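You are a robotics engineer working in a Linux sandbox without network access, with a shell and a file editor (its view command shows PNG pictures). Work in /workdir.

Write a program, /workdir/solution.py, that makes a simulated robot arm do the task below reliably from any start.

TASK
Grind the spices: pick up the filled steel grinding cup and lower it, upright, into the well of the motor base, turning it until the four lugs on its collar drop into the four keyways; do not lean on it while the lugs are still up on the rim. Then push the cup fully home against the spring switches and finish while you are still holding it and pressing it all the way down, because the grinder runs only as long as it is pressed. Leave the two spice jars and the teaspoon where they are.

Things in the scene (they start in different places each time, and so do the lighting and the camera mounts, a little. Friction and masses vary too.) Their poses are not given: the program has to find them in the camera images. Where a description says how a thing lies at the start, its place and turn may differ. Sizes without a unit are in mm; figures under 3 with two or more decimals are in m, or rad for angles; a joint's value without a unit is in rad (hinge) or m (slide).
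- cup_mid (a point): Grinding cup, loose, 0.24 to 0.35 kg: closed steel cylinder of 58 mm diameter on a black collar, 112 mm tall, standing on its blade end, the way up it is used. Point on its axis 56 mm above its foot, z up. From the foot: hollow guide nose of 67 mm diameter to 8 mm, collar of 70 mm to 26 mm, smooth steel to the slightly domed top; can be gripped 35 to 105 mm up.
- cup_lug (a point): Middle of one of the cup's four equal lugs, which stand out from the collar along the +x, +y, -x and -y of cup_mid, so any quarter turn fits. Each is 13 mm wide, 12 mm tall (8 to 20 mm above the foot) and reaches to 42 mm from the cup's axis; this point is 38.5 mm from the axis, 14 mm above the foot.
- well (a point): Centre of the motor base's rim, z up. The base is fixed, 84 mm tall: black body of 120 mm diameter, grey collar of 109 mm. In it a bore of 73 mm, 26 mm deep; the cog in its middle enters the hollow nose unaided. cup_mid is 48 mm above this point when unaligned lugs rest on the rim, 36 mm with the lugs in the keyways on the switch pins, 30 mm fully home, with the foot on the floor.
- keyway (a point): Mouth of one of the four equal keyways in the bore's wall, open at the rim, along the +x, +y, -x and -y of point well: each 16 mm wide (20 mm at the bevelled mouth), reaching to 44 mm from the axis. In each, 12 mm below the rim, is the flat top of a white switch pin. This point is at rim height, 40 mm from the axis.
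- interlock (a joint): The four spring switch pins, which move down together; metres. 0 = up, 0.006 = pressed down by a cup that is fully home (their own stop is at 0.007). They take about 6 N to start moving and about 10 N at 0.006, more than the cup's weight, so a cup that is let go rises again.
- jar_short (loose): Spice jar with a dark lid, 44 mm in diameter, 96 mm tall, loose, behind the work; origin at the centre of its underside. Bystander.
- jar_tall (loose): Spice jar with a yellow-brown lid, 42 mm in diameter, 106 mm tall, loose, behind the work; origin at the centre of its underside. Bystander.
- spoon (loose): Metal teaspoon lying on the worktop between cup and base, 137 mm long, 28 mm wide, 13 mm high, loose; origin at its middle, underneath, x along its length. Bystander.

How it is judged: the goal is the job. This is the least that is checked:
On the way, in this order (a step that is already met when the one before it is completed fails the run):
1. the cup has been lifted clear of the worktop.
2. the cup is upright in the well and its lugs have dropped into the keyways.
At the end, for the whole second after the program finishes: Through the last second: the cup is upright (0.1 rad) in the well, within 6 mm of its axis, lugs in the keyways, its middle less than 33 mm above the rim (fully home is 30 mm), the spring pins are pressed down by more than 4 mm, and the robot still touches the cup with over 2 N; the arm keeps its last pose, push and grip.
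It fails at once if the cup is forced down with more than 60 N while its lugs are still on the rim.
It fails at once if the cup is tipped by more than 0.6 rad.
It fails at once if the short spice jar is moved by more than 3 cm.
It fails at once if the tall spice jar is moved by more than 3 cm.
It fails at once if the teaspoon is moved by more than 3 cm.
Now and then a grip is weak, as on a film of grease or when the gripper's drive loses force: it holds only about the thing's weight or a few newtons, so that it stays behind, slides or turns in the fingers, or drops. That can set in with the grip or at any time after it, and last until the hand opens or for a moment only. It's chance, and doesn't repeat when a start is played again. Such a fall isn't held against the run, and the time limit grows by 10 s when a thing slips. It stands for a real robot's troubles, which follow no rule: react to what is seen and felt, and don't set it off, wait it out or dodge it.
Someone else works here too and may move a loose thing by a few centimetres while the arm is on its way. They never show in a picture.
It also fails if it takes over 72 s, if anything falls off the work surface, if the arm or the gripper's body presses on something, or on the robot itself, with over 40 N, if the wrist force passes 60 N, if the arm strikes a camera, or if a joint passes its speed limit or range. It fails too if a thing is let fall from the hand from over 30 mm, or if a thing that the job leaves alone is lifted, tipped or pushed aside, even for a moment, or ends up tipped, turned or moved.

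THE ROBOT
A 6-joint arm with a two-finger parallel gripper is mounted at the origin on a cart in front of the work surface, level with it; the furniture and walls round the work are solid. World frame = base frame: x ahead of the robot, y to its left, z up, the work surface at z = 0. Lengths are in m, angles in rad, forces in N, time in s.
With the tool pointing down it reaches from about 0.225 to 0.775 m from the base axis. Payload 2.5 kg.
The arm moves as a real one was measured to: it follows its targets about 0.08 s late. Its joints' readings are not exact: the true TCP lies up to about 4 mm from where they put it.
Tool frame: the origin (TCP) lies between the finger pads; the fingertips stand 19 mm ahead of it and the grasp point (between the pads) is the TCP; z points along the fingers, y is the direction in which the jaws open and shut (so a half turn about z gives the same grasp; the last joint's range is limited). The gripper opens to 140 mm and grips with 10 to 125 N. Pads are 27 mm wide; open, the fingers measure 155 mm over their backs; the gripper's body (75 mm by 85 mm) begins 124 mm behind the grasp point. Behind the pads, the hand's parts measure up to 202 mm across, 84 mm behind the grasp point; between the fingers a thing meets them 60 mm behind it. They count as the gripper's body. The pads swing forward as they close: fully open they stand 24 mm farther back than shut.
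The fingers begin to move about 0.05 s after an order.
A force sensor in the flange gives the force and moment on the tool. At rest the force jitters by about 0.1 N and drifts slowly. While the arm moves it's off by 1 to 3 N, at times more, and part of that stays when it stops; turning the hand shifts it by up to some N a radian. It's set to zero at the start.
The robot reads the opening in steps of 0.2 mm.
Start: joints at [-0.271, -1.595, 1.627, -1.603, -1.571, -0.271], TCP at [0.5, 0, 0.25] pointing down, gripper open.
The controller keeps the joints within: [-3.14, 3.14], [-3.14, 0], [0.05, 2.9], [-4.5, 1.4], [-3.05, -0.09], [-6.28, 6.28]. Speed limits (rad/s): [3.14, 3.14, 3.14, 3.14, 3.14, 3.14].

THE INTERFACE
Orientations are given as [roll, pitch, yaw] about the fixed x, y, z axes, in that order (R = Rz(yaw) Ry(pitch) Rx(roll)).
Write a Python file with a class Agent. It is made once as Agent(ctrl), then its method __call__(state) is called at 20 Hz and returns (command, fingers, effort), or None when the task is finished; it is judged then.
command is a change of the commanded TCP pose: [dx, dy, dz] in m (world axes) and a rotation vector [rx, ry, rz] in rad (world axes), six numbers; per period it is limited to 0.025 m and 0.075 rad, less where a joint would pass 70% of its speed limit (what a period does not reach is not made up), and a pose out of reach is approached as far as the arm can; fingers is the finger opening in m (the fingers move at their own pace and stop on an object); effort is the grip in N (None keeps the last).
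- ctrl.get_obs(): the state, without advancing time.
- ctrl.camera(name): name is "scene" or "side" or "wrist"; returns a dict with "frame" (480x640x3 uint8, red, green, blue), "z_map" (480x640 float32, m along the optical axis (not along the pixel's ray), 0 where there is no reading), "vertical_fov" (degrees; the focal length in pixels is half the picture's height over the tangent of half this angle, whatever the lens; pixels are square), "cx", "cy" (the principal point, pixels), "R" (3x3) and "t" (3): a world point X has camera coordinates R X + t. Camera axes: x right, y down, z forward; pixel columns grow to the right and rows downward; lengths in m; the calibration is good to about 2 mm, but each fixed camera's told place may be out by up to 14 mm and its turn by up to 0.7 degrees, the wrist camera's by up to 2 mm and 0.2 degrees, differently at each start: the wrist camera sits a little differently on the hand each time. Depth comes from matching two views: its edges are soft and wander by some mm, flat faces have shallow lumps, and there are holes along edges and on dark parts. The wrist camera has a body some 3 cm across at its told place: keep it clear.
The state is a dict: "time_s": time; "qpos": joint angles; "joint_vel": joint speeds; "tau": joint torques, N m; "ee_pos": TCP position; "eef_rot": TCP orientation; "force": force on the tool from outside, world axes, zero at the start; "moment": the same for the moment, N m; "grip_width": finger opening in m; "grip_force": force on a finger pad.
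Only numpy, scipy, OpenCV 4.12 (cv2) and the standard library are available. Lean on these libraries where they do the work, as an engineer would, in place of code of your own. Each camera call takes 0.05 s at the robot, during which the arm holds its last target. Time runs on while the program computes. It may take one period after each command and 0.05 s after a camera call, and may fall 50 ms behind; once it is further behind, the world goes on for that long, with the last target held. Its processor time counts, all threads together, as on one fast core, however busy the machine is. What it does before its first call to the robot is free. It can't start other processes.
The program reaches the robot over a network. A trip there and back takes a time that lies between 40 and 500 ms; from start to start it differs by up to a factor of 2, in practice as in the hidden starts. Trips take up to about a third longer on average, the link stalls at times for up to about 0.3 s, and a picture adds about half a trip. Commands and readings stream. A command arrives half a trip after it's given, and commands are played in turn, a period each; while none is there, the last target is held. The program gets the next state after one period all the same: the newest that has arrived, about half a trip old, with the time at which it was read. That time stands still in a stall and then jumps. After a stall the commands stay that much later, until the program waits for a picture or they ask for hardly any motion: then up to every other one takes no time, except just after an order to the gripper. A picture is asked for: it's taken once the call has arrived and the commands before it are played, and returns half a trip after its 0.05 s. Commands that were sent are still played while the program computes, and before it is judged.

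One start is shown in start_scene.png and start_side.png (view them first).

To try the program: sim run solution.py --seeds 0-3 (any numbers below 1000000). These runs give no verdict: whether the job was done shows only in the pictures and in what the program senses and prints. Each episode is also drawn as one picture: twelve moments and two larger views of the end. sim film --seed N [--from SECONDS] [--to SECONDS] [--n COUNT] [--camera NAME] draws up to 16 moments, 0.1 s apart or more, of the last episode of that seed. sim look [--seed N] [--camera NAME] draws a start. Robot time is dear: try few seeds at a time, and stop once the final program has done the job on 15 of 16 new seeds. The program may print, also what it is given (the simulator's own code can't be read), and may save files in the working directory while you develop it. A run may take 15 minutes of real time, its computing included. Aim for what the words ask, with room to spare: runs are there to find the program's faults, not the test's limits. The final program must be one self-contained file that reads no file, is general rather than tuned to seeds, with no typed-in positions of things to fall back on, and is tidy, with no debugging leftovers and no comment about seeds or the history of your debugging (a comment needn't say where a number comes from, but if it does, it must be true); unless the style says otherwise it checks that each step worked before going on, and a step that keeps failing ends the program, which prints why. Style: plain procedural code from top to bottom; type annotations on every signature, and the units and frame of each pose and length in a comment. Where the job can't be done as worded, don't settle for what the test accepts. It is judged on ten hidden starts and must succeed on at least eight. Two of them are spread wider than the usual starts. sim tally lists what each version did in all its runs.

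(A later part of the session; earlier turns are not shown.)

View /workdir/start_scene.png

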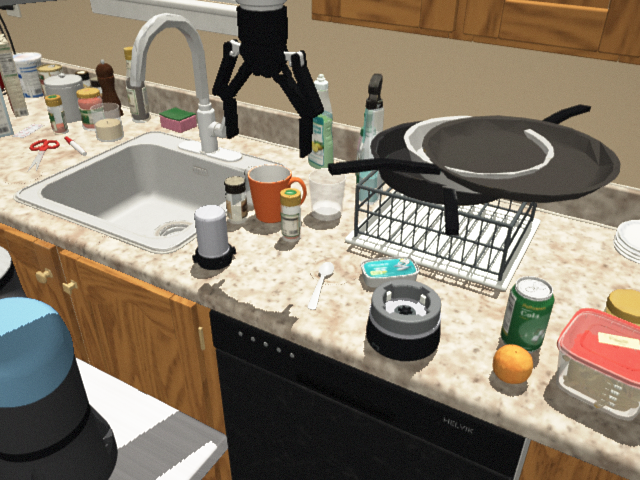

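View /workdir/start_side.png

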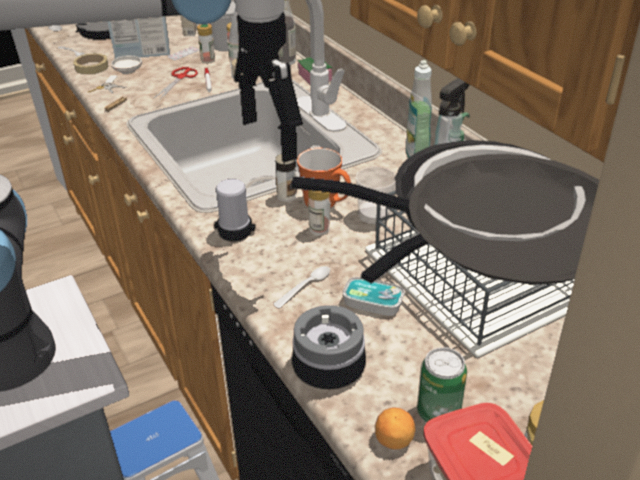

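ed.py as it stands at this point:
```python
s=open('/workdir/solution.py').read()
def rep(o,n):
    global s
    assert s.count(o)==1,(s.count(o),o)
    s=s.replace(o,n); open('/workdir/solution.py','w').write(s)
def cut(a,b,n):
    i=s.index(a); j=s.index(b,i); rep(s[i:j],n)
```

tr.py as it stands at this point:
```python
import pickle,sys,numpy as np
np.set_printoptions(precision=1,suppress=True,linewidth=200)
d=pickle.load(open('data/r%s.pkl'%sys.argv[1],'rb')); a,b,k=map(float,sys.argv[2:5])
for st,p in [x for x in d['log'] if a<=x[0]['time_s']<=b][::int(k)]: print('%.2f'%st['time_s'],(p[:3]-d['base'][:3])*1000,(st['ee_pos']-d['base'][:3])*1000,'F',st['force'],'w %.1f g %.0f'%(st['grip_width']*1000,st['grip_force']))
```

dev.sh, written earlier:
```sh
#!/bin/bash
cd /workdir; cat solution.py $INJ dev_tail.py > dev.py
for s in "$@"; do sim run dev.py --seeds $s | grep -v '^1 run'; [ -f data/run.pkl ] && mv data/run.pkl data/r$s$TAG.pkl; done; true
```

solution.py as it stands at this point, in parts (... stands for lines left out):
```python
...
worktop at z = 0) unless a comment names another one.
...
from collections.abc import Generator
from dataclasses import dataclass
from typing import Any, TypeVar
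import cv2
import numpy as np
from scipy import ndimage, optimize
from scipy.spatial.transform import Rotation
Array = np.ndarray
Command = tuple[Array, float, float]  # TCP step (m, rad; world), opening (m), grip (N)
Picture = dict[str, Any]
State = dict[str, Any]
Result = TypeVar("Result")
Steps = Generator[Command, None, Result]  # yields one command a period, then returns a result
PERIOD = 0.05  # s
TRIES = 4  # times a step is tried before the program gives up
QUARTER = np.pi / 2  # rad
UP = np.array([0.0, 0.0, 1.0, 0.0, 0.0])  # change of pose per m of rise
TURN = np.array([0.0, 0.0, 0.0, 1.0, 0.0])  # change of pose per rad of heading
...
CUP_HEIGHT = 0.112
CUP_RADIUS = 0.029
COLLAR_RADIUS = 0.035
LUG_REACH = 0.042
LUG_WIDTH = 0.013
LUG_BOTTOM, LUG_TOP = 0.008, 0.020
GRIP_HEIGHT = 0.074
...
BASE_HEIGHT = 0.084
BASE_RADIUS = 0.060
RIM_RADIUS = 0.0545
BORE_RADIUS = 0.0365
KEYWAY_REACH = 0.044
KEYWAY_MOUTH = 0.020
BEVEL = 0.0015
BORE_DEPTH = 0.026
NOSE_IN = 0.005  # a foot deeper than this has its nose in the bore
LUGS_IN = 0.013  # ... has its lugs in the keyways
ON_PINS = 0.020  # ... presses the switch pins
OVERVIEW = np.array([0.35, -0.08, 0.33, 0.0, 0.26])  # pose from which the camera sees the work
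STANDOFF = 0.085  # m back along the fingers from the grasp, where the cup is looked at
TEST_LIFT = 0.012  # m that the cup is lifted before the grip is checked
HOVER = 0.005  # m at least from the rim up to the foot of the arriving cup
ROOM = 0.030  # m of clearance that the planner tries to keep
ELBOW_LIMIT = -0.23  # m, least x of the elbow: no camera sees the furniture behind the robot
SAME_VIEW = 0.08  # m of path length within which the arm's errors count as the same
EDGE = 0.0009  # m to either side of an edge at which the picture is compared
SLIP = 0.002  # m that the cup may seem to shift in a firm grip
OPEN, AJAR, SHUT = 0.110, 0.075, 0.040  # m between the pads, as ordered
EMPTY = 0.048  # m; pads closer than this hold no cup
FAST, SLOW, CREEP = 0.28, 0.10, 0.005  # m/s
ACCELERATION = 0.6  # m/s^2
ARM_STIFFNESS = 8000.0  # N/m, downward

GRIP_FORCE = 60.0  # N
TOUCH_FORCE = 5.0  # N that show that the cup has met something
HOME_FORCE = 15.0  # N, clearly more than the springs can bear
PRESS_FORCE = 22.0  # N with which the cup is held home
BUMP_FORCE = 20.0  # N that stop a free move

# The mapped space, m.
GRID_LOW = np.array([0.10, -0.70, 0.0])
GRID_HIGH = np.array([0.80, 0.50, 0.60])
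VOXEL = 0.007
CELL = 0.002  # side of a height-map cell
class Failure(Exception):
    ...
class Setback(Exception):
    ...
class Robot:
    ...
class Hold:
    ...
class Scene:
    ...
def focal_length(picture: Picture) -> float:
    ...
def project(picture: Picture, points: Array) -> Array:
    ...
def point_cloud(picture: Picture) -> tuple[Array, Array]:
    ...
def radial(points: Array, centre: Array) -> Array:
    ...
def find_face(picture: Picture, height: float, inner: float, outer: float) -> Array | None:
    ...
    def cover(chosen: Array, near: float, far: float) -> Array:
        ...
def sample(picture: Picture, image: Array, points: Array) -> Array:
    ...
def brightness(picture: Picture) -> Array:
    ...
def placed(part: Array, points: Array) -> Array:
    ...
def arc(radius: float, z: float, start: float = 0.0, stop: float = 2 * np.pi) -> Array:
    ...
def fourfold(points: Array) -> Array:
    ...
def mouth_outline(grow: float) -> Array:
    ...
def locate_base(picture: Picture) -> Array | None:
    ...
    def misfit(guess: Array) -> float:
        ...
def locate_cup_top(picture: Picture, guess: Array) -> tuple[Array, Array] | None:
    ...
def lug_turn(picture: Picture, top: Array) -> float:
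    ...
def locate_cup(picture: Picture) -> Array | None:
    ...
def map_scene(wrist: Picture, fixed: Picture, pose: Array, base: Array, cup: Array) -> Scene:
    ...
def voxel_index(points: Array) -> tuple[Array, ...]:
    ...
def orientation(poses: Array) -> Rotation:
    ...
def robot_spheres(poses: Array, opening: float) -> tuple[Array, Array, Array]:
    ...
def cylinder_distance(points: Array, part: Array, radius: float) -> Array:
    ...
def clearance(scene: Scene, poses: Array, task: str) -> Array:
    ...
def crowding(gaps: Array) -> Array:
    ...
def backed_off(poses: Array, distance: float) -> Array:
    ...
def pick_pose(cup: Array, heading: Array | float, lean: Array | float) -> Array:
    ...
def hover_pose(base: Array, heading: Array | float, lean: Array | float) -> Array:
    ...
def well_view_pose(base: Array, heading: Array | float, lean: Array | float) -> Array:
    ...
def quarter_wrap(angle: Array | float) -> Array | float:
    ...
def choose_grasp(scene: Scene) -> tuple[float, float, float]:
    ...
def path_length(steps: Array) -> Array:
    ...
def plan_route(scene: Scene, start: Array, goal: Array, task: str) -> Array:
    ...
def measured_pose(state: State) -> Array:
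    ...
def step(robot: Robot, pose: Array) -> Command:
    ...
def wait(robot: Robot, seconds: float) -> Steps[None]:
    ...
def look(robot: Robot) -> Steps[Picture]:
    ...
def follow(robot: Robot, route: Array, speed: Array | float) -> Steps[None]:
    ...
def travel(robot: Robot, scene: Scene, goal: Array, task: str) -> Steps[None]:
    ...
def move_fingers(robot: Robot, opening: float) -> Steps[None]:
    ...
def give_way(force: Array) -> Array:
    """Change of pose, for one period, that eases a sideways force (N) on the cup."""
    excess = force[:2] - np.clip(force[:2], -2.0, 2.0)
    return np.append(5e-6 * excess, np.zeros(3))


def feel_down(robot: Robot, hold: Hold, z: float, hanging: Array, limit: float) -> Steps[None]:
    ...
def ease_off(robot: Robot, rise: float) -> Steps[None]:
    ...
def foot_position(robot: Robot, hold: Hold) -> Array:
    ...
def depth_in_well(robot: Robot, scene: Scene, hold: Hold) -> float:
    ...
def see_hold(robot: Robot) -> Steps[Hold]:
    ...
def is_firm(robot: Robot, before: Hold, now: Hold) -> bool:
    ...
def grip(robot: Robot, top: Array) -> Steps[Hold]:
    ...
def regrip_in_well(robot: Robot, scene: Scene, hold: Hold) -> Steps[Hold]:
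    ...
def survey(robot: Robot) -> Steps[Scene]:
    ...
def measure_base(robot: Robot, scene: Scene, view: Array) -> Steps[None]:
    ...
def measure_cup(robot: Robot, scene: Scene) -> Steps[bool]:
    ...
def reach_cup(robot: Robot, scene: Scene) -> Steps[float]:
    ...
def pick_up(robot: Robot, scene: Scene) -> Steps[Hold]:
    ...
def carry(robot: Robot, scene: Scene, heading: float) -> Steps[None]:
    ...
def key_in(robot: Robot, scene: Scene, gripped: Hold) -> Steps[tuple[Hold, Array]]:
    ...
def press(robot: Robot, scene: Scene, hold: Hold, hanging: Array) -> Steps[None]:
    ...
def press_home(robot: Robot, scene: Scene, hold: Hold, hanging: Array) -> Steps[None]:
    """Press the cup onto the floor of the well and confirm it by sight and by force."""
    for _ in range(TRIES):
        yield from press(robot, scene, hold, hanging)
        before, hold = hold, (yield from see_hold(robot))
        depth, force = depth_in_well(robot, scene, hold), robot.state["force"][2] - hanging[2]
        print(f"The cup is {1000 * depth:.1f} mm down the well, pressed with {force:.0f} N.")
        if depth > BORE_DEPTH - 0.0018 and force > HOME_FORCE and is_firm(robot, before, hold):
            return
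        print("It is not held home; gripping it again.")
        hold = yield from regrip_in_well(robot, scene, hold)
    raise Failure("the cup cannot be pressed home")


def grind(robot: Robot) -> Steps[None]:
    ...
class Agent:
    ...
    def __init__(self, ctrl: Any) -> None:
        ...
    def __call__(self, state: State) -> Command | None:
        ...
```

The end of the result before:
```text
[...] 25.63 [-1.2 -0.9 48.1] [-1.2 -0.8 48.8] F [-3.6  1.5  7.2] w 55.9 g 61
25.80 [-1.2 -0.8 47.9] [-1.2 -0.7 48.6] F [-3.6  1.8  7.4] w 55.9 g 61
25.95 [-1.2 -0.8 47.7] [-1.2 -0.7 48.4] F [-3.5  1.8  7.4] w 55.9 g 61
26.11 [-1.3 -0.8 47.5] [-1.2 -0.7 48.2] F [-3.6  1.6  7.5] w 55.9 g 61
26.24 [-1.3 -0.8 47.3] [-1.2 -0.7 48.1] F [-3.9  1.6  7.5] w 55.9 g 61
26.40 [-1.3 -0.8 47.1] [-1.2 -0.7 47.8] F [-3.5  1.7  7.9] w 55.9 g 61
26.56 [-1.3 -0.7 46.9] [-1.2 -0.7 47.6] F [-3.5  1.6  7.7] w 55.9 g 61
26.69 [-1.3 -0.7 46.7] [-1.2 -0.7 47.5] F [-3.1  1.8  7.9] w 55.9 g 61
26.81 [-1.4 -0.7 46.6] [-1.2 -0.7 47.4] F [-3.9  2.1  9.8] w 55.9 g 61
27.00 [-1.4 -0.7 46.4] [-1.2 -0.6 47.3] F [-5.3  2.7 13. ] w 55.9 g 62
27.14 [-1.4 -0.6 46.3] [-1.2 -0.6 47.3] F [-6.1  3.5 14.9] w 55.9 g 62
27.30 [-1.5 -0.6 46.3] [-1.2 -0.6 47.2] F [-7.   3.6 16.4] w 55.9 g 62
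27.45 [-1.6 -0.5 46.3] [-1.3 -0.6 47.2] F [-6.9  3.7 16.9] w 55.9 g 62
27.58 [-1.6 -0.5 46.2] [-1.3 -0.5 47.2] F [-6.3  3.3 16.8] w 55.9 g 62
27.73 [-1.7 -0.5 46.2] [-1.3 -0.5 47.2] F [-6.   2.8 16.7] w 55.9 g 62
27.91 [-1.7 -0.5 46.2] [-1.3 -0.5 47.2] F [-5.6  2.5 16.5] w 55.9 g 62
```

```bash
cd /workdir; python3 - <<'E'
from ed import *
rep("PRESS_FORCE = 22.0","PRESS_FORCE = 25.0")
rep("5e-6 * excess","8e-6 * excess")
rep("BORE_DEPTH - 0.0018","BORE_DEPTH - 0.002")
E
./dev.sh 6 7 10 13 1
```

```text
seed 6: ran (27.33 s, 1.18 s of it while the program computed)
  peaks (forces smoothed over 0.04 s; joint_speed as a share of its limit): {'wrist_N': 20.86, 'joint_speed': 0.28}
  printed:
    1.7 survey [ 436.8 -272.7   82.2   78.5] [595.3  16.4 108.9  25.5]
    4.7 measure_base [ 437.9 -272.5   82.9   78.7] from [-37.  20.]
    7.2 measure_cup [598.5  17.2 111.2  25.5] from [ 0. 20.]
    9.0 measure_cup [599.5  17.4 111.6  25. ] from [ 0. 20.]
    10.3 see_hold [-0.7  1.2 37.8] [ -0.7   1.2 -74.2] depth 83.2 F [-0.9  0.6  3.3] grip 60
    11.1 see_hold [-0.9  1.7 37.9] [ -0.9   1.7 -74.1] depth 71.7 F [-0.3 -0.5 -2. ] grip 60
    14.0 see_hold [-0.9  1.4 37.8] [ -0.9   1.4 -74.2] depth -24.4 F [ 2.1 -2.4 -1.5] grip 60
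    21.0 see_hold [-0.8  1.5 37.8] [ -0.8   1.5 -74.2] depth 17.6 F [ 3.3 -0.2 -2.5] grip 60
    25.9 see_hold [-1.2  1.7 37.9] [ -1.2   1.7 -74.1] depth 25.9 F [-0.5  0.9 21.4] grip 62
    The cup is 25.9 mm down the well, pressed with 23 N.
    Done: the cup is held fully home.
seed 6 drawn, picture: /workdir/pics/film_41_6.png
seed 7: ran (28.84 s, 1.06 s of it while the program computed)
  peaks (forces smoothed over 0.04 s; joint_speed as a share of its limit): {'wrist_N': 20.58, 'joint_speed': 0.45}
  printed:
    1.7 survey [545.1  52.2  79.8  64.8] [ 465.4 -323.8  109.6   15.5]
    4.8 measure_base [547.   52.   82.5  64.4] from [-20.7  30. ]
    7.7 measure_cup [ 467.  -323.8  109.5   14. ] from [20. 30.]
    9.4 measure_cup [ 468.  -323.8  110.    14. ] from [20. 30.]
    10.8 see_hold [-1.1  1.8 37.8] [ -1.1   1.8 -74.2] depth 84.5 F [-5.4  1.4  6.9] grip 59
    11.9 see_hold [-1.1  1.8 37.7] [ -1.1   1.8 -74.3] depth 73.1 F [-0.9 -0.3 -1.8] grip 60
    15.1 see_hold [-1.1  1.7 37.6] [ -1.1   1.7 -74.4] depth -24.2 F [-1.2 -1.2 -1.5] grip 60
    21.9 see_hold [-1.1  2.1 37.8] [ -1.1   2.1 -74.2] depth 17.4 F [-0.8  0.4 -1.9] grip 60
    27.4 see_hold [-1.   1.6 37.9] [ -1.    1.6 -74.1] depth 26.1 F [-4.2  1.2 21. ] grip 62
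    The cup is 26.1 mm down the well, pressed with 22 N.
    Done: the cup is held fully home.
seed 7 drawn, picture: /workdir/pics/film_42_7.png
seed 10: ran (23.79 s, 1.12 s of it while the program computed)
  peaks (forces smoothed over 0.04 s; joint_speed as a share of its limit): {'wrist_N': 39.13, 'joint_speed': 0.51}
  printed:
    1.7 survey [ 475.2 -349.9   81.9   58.2] [520.3  39.3 109.3  54.5]
    5.3 measure_base [ 475.7 -350.    82.4   58.2] from [48.7 50. ]
    7.9 measure_cup [521.4  41.  108.6  55. ] from [45. 50.]
    9.6 measure_cup [522.   40.9 108.7  54.5] from [45. 50.]
    10.9 see_hold [ 0.1  0.1 37.6] [  0.1   0.1 -74.4] depth 85.6 F [-1.4 -3.   4.9] grip 59
    11.7 see_hold [-0.2  0.2 37.5] [ -0.2   0.2 -74.5] depth 74.5 F [ 1.8 -0.5 -4.6] grip 60
       tight carry -7
    15.5 see_hold [ 3.6  1.3 38.6] [ 18.8   4.4 -72.3] depth -6.4 F [ 1.5 -0.3 -4.9] grip 60
    17.8 see_hold [ 2.8  1.8 37.5] [  2.8   1.8 -74.5] depth 0.5 F [ 0.8 -0.1 -0.4] grip 60
    The nose is on the rim; shifting the cup.
    21.9 see_hold [-0.4  0.2 39.4] [ 27.3  11.6 -68.5] depth 5.1 F [-1.9 -0.3 -6.3] grip 60
    Giving up: the hand ran into something.
seed 10 drawn, picture: /workdir/pics/film_43_10.png
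seed 13: ran (47.3 s, 1.44 s of it while the program computed)
  peaks (forces smoothed over 0.04 s; joint_speed as a share of its limit): {'wrist_N': 22.43, 'joint_speed': 0.48}; upsets: ['grinder_cup was moved 32 mm at 6.2 s']
  printed:
    1.7 survey [434.6 141.   79.6  68.4] [ 474.3 -120.9  108.4   85. ]
    5.2 measure_base [435.8 139.6  83.6  68.2] from [-51.6  30. ]
    7.5 measure_cup [ 456.9 -147.5  110.1   83.5] from [-35.  30.]
    The cup has moved; planning again.
       tight travel 19
    9.1 measure_cup [ 457.  -147.6  109.1   84.5] from [-20.  30.]
    10.9 measure_cup [ 457.4 -147.3  110.    85.5] from [-20.  30.]
    12.3 see_hold [-0.8  0.3 37.8] [ -0.8   0.3 -74.2] depth 85.5 F [-5.2  7.2  6.5] grip 59
    13.2 see_hold [-0.7 -0.5 37.7] [ -0.7  -0.5 -74.3] depth 74.3 F [-1.4  1.7 -4.7] grip 60
    15.9 see_hold [-0.9  0.3 37.8] [ -0.9   0.3 -74.2] depth -24.3 F [ 0.5  3.4 -5.5] grip 60
    21.1 see_hold [-1.   0.1 37.7] [ -1.    0.1 -74.3] depth 10.3 F [-0.3  5.4 -6.5] grip 60
    The lugs are on the rim; turning the cup.
    23.1 see_hold [-0.6  0.  37.7] [ -0.6   0.  -74.3] depth 9.5 F [-6.9  4.9  2.7] grip 61
    The lugs are on the rim; turning the cup.
    25.4 see_hold [-1.1  0.2 37.7] [ -1.1   0.2 -74.3] depth 8.1 F [-2.3  4.3 -0.6] grip 61
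    The lugs are on the rim; turning the cup.
    28.4 see_hold [-1.   0.1 37.7] [ -1.    0.1 -74.3] depth 8.4 F [-3.5  3.5  1. ] grip 61
    The lugs are on the rim; turning the cup.
    31.3 see_hold [-0.8  0.1 37.7] [ -0.8   0.1 -74.3] depth 7.7 F [-3.   4.9  0.5] grip 61
    The lugs are on the rim; turning the cup.
    34.8 see_hold [-0.8  0.1 37.8] [ -0.8   0.1 -74.2] depth 8.5 F [-4.6  3.3  0.4] grip 61
    The lugs are on the rim; turning the cup.
    38.1 see_hold [-1.2  0.1 37.7] [ -1.2   0.1 -74.3] depth 7.6 F [-3.9  5.4  1. ] grip 61
    The lugs are on the rim; turning the cup.
    42.1 see_hold [-0.7 -0.1 37.8] [ -0.7  -0.1 -74.2] depth 8.6 F [-3.9  2.4  0.4] grip 61
    The lugs are on the rim; turning the cup.
    45.8 see_hold [-0.8  0.2 37.7] [ -0.8   0.2 -74.3] depth 7.4 F [-1.7  5.1  0.1] grip 61
    Giving up: the cup does not go into the well.
seed 13 drawn, picture: /workdir/pics/film_44_13.png
seed 1: ran (26.44 s, 1.17 s of it while the program computed)
  peaks (forces smoothed over 0.04 s; joint_speed as a share of its limit): {'wrist_N': 20.56, 'joint_speed': 0.29}
  printed:
    1.7 survey [452.   80.1  81.7  40.8] [ 438.9 -312.4  110.3   32.5]
    4.4 measure_base [453.4  80.4  82.3  41.2] from [ 3.3 20. ]
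    7.0 measure_cup [ 440.3 -314.2  110.1   31.5] from [-5. 20.]
    8.7 measure_cup [ 441.6 -314.   110.4   31. ] from [-5. 20.]
    10.0 see_hold [-0.8  3.3 37.5] [ -0.8   3.3 -74.5] depth 84.0 F [-4.5 -0.2  7.3] grip 59
    10.8 see_hold [-0.7  3.  37.5] [ -0.7   3.  -74.5] depth 72.7 F [-1.5  0.6 -2.1] grip 60
    13.6 see_hold [-0.7  2.9 37.5] [ -0.7   2.9 -74.5] depth -24.2 F [-0.9  0.6 -1.4] grip 60
    19.9 see_hold [-0.7  3.2 37.5] [ -0.7   3.2 -74.5] depth 17.5 F [-0.1  1.6 -3.2] grip 60
    25.0 see_hold [-0.8  2.8 37.6] [ -0.8   2.8 -74.4] depth 26.4 F [-3.9  3.1 21.2] grip 62
    The cup is 26.4 mm down the well, pressed with 23 N.
    Done: the cup is held fully home.
seed 1 drawn, picture: /workdir/pics/film_45_1.png
```

```bash
cd /workdir; python3 tr.py 10 13.5 23 3; echo; python3 tr.py 13 18.5 25.5 2; python3 - <<'E'
import pickle,cv2,numpy as np
rows=[]
for s,ks in ((10,(2,6,7,8,9)),(13,(2,5,6,8,9))):
    d=pickle.load(open(f'data/r{s}.pkl','rb'))
    rows.append(np.hstack([cv2.resize((255*(d['pics'][k][1]['frame'][110:400,170:400,::-1]/255)**.6).astype(np.uint8),None,fx=1.7,fy=1.7,interpolation=cv2.INTER_CUBIC) for k in ks]))
cv2.imwrite('pics/m.png',np.vstack(rows))
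E
```

View /workdir/pics/m.png

View /workdir/pics/film_43_10.png

```text
13.51 [-84.1 122.5  81.3] [-58.7 200.9  83.3] F [ 1.  -0.  -4.2] w 55.2 g 60
13.67 [-86.5  86.2  80.6] [-73.3 163.1  82.3] F [ 1.2  0.4 -4.9] w 55.2 g 60
13.82 [-76.6  50.4  80.3] [-83.1 127.3  81.4] F [ 0.9 -1.3 -4.7] w 55.2 g 60
13.97 [-52.   23.6  80. ] [-86.5  91.   80.8] F [-0.5 -0.5 -5. ] w 55.2 g 60
14.12 [-30.8  11.3  79.7] [-78.4  54.9  80.4] F [ 0.1 -1.2 -3.9] w 55.2 g 60
14.26 [-19.8   6.6  79.5] [-57.1  27.5  79.9] F [ 1.7 -1.5 -5.2] w 55.2 g 60
14.42 [-12.9   4.3  79.3] [-33.6  12.6  79.3] F [ 0.7 -1.2 -4.9] w 55.2 g 60
14.57 [-7.8  2.6 79.2] [-21.2   7.1  79.2] F [ 1.7 -0.3 -4.4] w 55.2 g 60
14.69 [-4.   1.3 79.1] [-15.    5.   79.1] F [ 1.3  0.4 -4.7] w 55.2 g 60
14.85 [-1.8  0.6 79. ] [-9.1  3.  78.9] F [ 1.8 -0.2 -5.1] w 55.2 g 60
15.02 [-0.4  0.1 79. ] [-4.6  1.5 78.8] F [ 1.3 -0.4 -5.1] w 55.2 g 60
15.15 [ 0. -0. 79.] [-2.4  0.8 78.8] F [ 2.  -0.3 -4.9] w 55.2 g 60
15.58 [-0.3 -0.7 78.9] [-0.1  0.1 78.7] F [ 1.3 -0.4 -5.1] w 55.2 g 60
15.73 [ -5.4 -10.2  77.4] [-0.2 -0.1 78.7] F [ 1.5 -0.1 -4.5] w 55.2 g 60
15.87 [ -9.1 -17.   76.3] [-2.1 -3.7 78.2] F [ 2.9  0.5 -4.3] w 55.2 g 60
16.02 [ -9.1 -17.1  76.3] [ -7.8 -14.5  76.4] F [ 1.6 -1.5 -4.2] w 55.2 g 60
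16.16 [ -9.1 -17.1  76.3] [ -9.2 -17.   76. ] F [ 1.5 -0.3 -4.7] w 55.2 g 60
16.34 [ -9.1 -17.1  76.3] [ -9.2 -17.   76. ] F [ 1.8 -0.1 -5.1] w 55.2 g 60
16.48 [ -9.1 -17.1  75.5] [ -9.2 -17.   76. ] F [ 1.4 -0.  -4.8] w 55.2 g 60
16.63 [ -9.1 -17.1  74.8] [ -9.2 -17.   75.7] F [ 1.8 -0.4 -4.5] w 55.2 g 60
16.78 [ -9.1 -17.1  74. ] [ -9.2 -17.   75. ] F [ 1.4  0.1 -4.4] w 55.2 g 60
16.93 [ -9.1 -17.1  73.3] [ -9.2 -17.   74.2] F [ 1.9 -0.1 -4. ] w 55.2 g 60
17.08 [ -9.1 -17.1  73. ] [ -9.1 -17.   73.8] F [0.1 0.1 3.2] w 55.2 g 60
17.23 [ -9.1 -17.1  73.7] [ -9.  -17.   73.6] F [-1.1  0.9 10.7] w 55.2 g 61
17.38 [ -9.1 -17.1  73.9] [ -9.1 -17.   73.8] F [-0.3  0.3  5.3] w 55.2 g 61
17.83 [ -8.6 -16.5  74. ] [ -9.2 -17.   73.9] F [ 0.7 -0.3 -0.2] w 55.2 g 60
17.98 [-1.3 -8.5 75.2] [ -9.  -16.9  73.9] F [ 0.5 -0.9 -0.4] w 55.2 g 60
18.13 [ 3.4 -3.3 75.9] [ -5.1 -12.6  74.3] F [ 1.  -1.4 -4.5] w 55.2 g 60
18.28 [ 3.5 -3.3 75.9] [ 2.  -4.7 75.5] F [ 2.3 -0.  -3.9] w 55.2 g 60
18.43 [ 3.5 -3.3 75.9] [ 3.3 -3.2 75.7] F [ 1.5 -0.5 -3.9] w 55.2 g 60
18.58 [ 3.5 -3.3 75.9] [ 3.3 -3.2 75.7] F [ 1.5 -0.5 -4.3] w 55.2 g 60
18.72 [ 3.5 -3.3 75.2] [ 3.3 -3.3 75.7] F [ 1.6 -0.8 -4.1] w 55.2 g 60
18.88 [ 3.5 -3.3 74.4] [ 3.3 -3.3 75.3] F [ 1.4 -0.1 -4.4] w 55.2 g 60
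19.02 [ 3.5 -3.3 73.7] [ 3.3 -3.2 74.6] F [ 1.2 -0.8 -4.3] w 55.2 g 60
19.18 [ 3.5 -3.3 72.9] [ 3.3 -3.3 73.8] F [ 0.9 -0.7 -4.3] w 55.2 g 60
19.32 [ 3.5 -3.3 72.2] [ 3.3 -3.2 73.1] F [ 1.2 -0.4 -4. ] w 55.2 g 60
19.48 [ 3.5 -3.3 71.4] [ 3.3 -3.2 72.3] F [ 1.4 -0.5 -3.8] w 55.2 g 60
19.63 [ 3.5 -3.3 70.7] [ 3.3 -3.2 71.6] F [ 0.8 -0.5 -3.3] w 55.2 g 60
19.77 [ 3.5 -3.3 69.9] [ 3.2 -3.2 70.9] F [ 0.2 -0.4 -3.9] w 55.2 g 60
19.93 [ 3.5 -3.3 69.2] [ 3.2 -3.2 70. ] F [-0.3 -0.2 -3.6] w 55.2 g 60
20.07 [ 3.5 -3.3 68.4] [ 3.2 -3.2 69.3] F [-0.4 -0.4 -3.5] w 55.2 g 60
20.22 [ 3.5 -3.3 67.7] [ 3.2 -3.2 68.6] F [-0.5 -0.4 -3. ] w 55.2 g 60
20.38 [ 3.5 -3.3 66.9] [ 3.2 -3.2 67.8] F [-0.6 -0.3 -3.2] w 55.2 g 60
20.52 [ 3.5 -3.3 66.2] [ 3.2 -3.2 67.1] F [-0.6 -0.2 -2.4] w 55.2 g 60
20.68 [ 3.4 -3.3 65.4] [ 3.1 -3.2 66.3] F [-1.2  0.  -2.7] w 55.2 g 60
20.80 [ 3.4 -3.3 64.7] [ 3.1 -3.2 65.7] F [-0.8 -0.2 -3.3] w 55.2 g 60
20.98 [ 3.4 -3.3 64. ] [ 3.1 -3.2 64.9] F [-0.9 -0.3 -2.8] w 55.2 g 60
21.12 [ 3.4 -3.3 63.2] [ 3.1 -3.2 64.2] F [-2.5  0.  -0.3] w 55.2 g 60
21.28 [ 3.4 -3.3 63.4] [ 3.1 -3.2 63.8] F [-5.   0.4  5.7] w 55.2 g 61
21.43 [ 3.4 -3.3 64.1] [ 3.  -3.1 63.2] F [-3.5  0.6 -0.6] w 55.2 g 61
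21.58 [ 3.4 -3.3 64.1] [ 2.7 -3.1 63.1] F [-2.3  0.2 -6.4] w 55.2 g 60
22.02 [ 2.4 -6.1 64.3] [ 2.8 -3.1 63.5] F [-2.1 -0.3 -6.7] w 55.2 g 60
22.17 [ -2.1 -19.   65. ] [ 2.5 -3.6 63.5] F [-0.7  3.  -5.7] w 55.2 g 60
22.32 [ -5.2 -27.9  65.5] [ -0.1 -10.2  64.4] F [-2.7 21.7  5.4] w 55.2 g 61

18.53 [ 0.6 -0.8 70.5] [ 0.3 -0.7 71.5] F [-0.5  3.3 -4.9] w 55.9 g 60
18.61 [ 0.6 -0.8 70.1] [ 0.3 -0.7 71.2] F [-0.2  3.7 -4.7] w 55.9 g 60
18.74 [ 0.6 -0.8 69.7] [ 0.3 -0.7 70.5] F [-0.2  3.4 -4.8] w 55.9 g 60
18.82 [ 0.6 -0.8 69.2] [ 0.3 -0.7 70.2] F [-0.5  3.6 -4.9] w 55.9 g 60
18.91 [ 0.6 -0.8 68.8] [ 0.3 -0.7 69.8] F [-0.4  3.6 -4.9] w 55.9 g 60
19.00 [ 0.6 -0.8 68.5] [ 0.3 -0.7 69.5] F [-0.2  3.6 -4.9] w 55.9 g 60
19.12 [ 0.6 -0.8 68. ] [ 0.3 -0.7 68.9] F [-0.2  3.6 -4.8] w 55.9 g 60
19.24 [ 0.6 -0.8 67.5] [ 0.3 -0.7 68.4] F [-0.3  3.7 -4.9] w 55.9 g 60
19.32 [ 0.6 -0.8 67. ] [ 0.3 -0.7 68.1] F [-0.4  3.6 -4.6] w 55.9 g 60
19.43 [ 0.6 -0.8 66.7] [ 0.3 -0.7 67.7] F [-0.4  3.9 -4.9] w 55.9 g 60
19.52 [ 0.6 -0.8 66.2] [ 0.3 -0.7 67.2] F [-0.1  3.9 -4.5] w 55.9 g 60
19.63 [ 0.6 -0.8 65.7] [ 0.3 -0.7 66.7] F [-0.2  4.2 -4.6] w 55.9 g 60
19.73 [ 0.6 -0.8 65.3] [ 0.3 -0.7 66.3] F [-0.3  4.1 -4.5] w 55.9 g 60
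19.82 [ 0.6 -0.8 64.9] [ 0.3 -0.7 66. ] F [-0.2  4.3 -4.5] w 55.9 g 60
19.92 [ 0.6 -0.8 64.5] [ 0.3 -0.7 65.5] F [-0.7  4.  -4.2] w 55.9 g 60
20.03 [ 0.6 -0.8 64. ] [ 0.3 -0.7 65. ] F [-0.9  4.9 -3.4] w 55.9 g 60
20.12 [ 0.6 -0.8 63.6] [ 0.4 -0.6 64.8] F [-1.8  4.6 -1.6] w 55.9 g 60
20.21 [ 0.6 -0.8 63.8] [ 0.5 -0.6 64.6] F [-3.2  4.9  1.1] w 55.9 g 60
20.33 [ 0.6 -0.8 64.2] [ 0.6 -0.6 64.3] F [-5.6  5.9  5. ] w 55.9 g 61
20.44 [ 0.6 -0.8 64.7] [ 0.7 -0.6 64.2] F [-7.9  6.3  9.2] w 55.9 g 61
20.54 [ 0.6 -0.8 64.7] [ 0.5 -0.3 63.7] F [-0.1  6.8 -3.7] w 55.9 g 60
20.62 [ 0.6 -0.8 64.7] [ 0.2 -0.3 63.6] F [-0.3  6.5 -5.9] w 55.9 g 60
21.17 [ 0.5 -0.7 64.9] [ 0.1 -0.4 64. ] F [-0.6  5.2 -6.6] w 55.9 g 60
21.24 [ 0.4 -0.5 65.4] [ 0.1 -0.4 64. ] F [-0.3  5.5 -6.7] w 55.9 g 60
21.36 [ 0.2 -0.4 65.9] [ 0.1 -0.4 64. ] F [-0.5  5.4 -7.2] w 55.9 g 60
21.45 [ 0.2 -0.3 66. ] [-0.  -0.4 64.1] F [-2.   4.6 -6.3] w 55.9 g 60
21.51 [ 0.2 -0.3 66. ] [-0.1 -0.4 64.4] F [-1.8  3.9 -6.1] w 55.9 g 60
21.51 [ 0.2 -0.3 66. ] [-0.1 -0.4 64.4] F [-1.8  3.9 -6.1] w 55.9 g 60
21.51 [ 0.2 -0.3 66. ] [-0.1 -0.4 64.4] F [-1.8  3.9 -6.1] w 55.9 g 60
21.87 [ 0.2 -0.3 66. ] [-0.5 -0.3 65.2] F [-5.6  4.1 -3.6] w 55.9 g 60
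21.96 [ 0.1 -0.3 65.5] [-0.5 -0.3 65.2] F [-5.8  4.1 -3. ] w 55.9 g 60
22.01 [ 0.1 -0.3 65. ] [-0.5 -0.3 65.2] F [-6.   4.1 -3. ] w 55.9 g 60
22.17 [-0.  -0.3 64.5] [-0.5 -0.3 65.2] F [-5.6  3.9 -2.8] w 55.9 g 60
22.27 [-0.1 -0.3 64. ] [-0.4 -0.3 65.1] F [-7.1  4.3  0.1] w 55.9 g 61
22.36 [-0.1 -0.3 64.4] [-0.4 -0.3 64.9] F [-8.2  4.6  3.5] w 55.9 g 61
22.47 [-0.1 -0.3 64.9] [-0.3 -0.3 64.7] F [-10.5   4.8   8. ] w 55.9 g 61
22.56 [-0.1 -0.3 65.1] [-0.2 -0.3 64.5] F [-12.5   5.2  12. ] w 55.9 g 62
22.66 [-0.1 -0.3 65.1] [-0.3 -0.3 64.5] F [-10.9   4.9   8.6] w 55.9 g 62
23.07 [-0.1 -0.3 65.1] [-0.5 -0.3 64.8] F [-6.9  4.9  2.7] w 55.9 g 61
23.24 [-0.2 -0.3 65.3] [-0.5 -0.3 64.8] F [-7.3  4.9  2.7] w 55.9 g 61
23.34 [-0.3 -0.4 65.7] [-0.5 -0.3 64.8] F [-7.3  4.6  2.9] w 55.9 g 61
23.43 [-0.4 -0.4 66.1] [-0.5 -0.3 64.8] F [-6.5  4.5  1.7] w 55.9 g 61
23.52 [-0.5 -0.4 66.5] [-0.5 -0.3 64.9] F [-3.1  4.5 -2.1] w 55.9 g 60
23.62 [-0.5 -0.4 66.8] [-0.5 -0.4 65.2] F [ 0.3  2.8 -5.3] w 55.9 g 60
23.71 [-0.5 -0.4 66.8] [-0.6 -0.4 65.5] F [ 0.3  2.9 -5.6] w 55.9 g 60
23.71 [-0.5 -0.4 66.8] [-0.6 -0.4 65.5] F [ 0.3  2.9 -5.6] w 55.9 g 60
23.92 [-0.5 -0.4 66.8] [-0.6 -0.3 66.4] F [-0.3  3.9 -4.7] w 55.9 g 60
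24.04 [-0.5 -0.4 66.8] [-0.7 -0.2 66.5] F [-0.2  3.9 -4.9] w 55.9 g 60
24.11 [-0.5 -0.4 66.8] [-0.7 -0.3 66.5] F [ 0.1  3.8 -5.3] w 55.9 g 60
24.24 [-0.5 -0.4 66.3] [-0.7 -0.3 66.5] F [-0.   3.9 -5.4] w 55.9 g 60
24.34 [-0.5 -0.4 65.8] [-0.7 -0.3 66.5] F [ 0.3  3.8 -5.4] w 55.9 g 60
24.43 [-0.5 -0.4 65.3] [-0.7 -0.3 66.5] F [-0.2  4.  -4.8] w 55.9 g 60
24.53 [-0.5 -0.4 65.1] [-0.6 -0.3 66.2] F [-1.9  4.4 -1.4] w 55.9 g 61
24.64 [-0.5 -0.4 65.2] [-0.5 -0.3 66. ] F [-4.7  4.9  2.8] w 55.9 g 61
24.72 [-0.5 -0.4 65.6] [-0.5 -0.3 65.8] F [-5.9  5.1  5. ] w 55.9 g 61
24.83 [-0.5 -0.4 66.1] [-0.4 -0.3 65.6] F [-7.5  5.5  7.3] w 55.9 g 61
24.93 [-0.5 -0.4 66.1] [-0.4 -0.3 65.7] F [-6.4  5.1  4.7] w 55.9 g 61
25.04 [-0.5 -0.4 66.1] [-0.5 -0.3 65.9] F [-4.1  4.7  1.3] w 55.9 g 61
```

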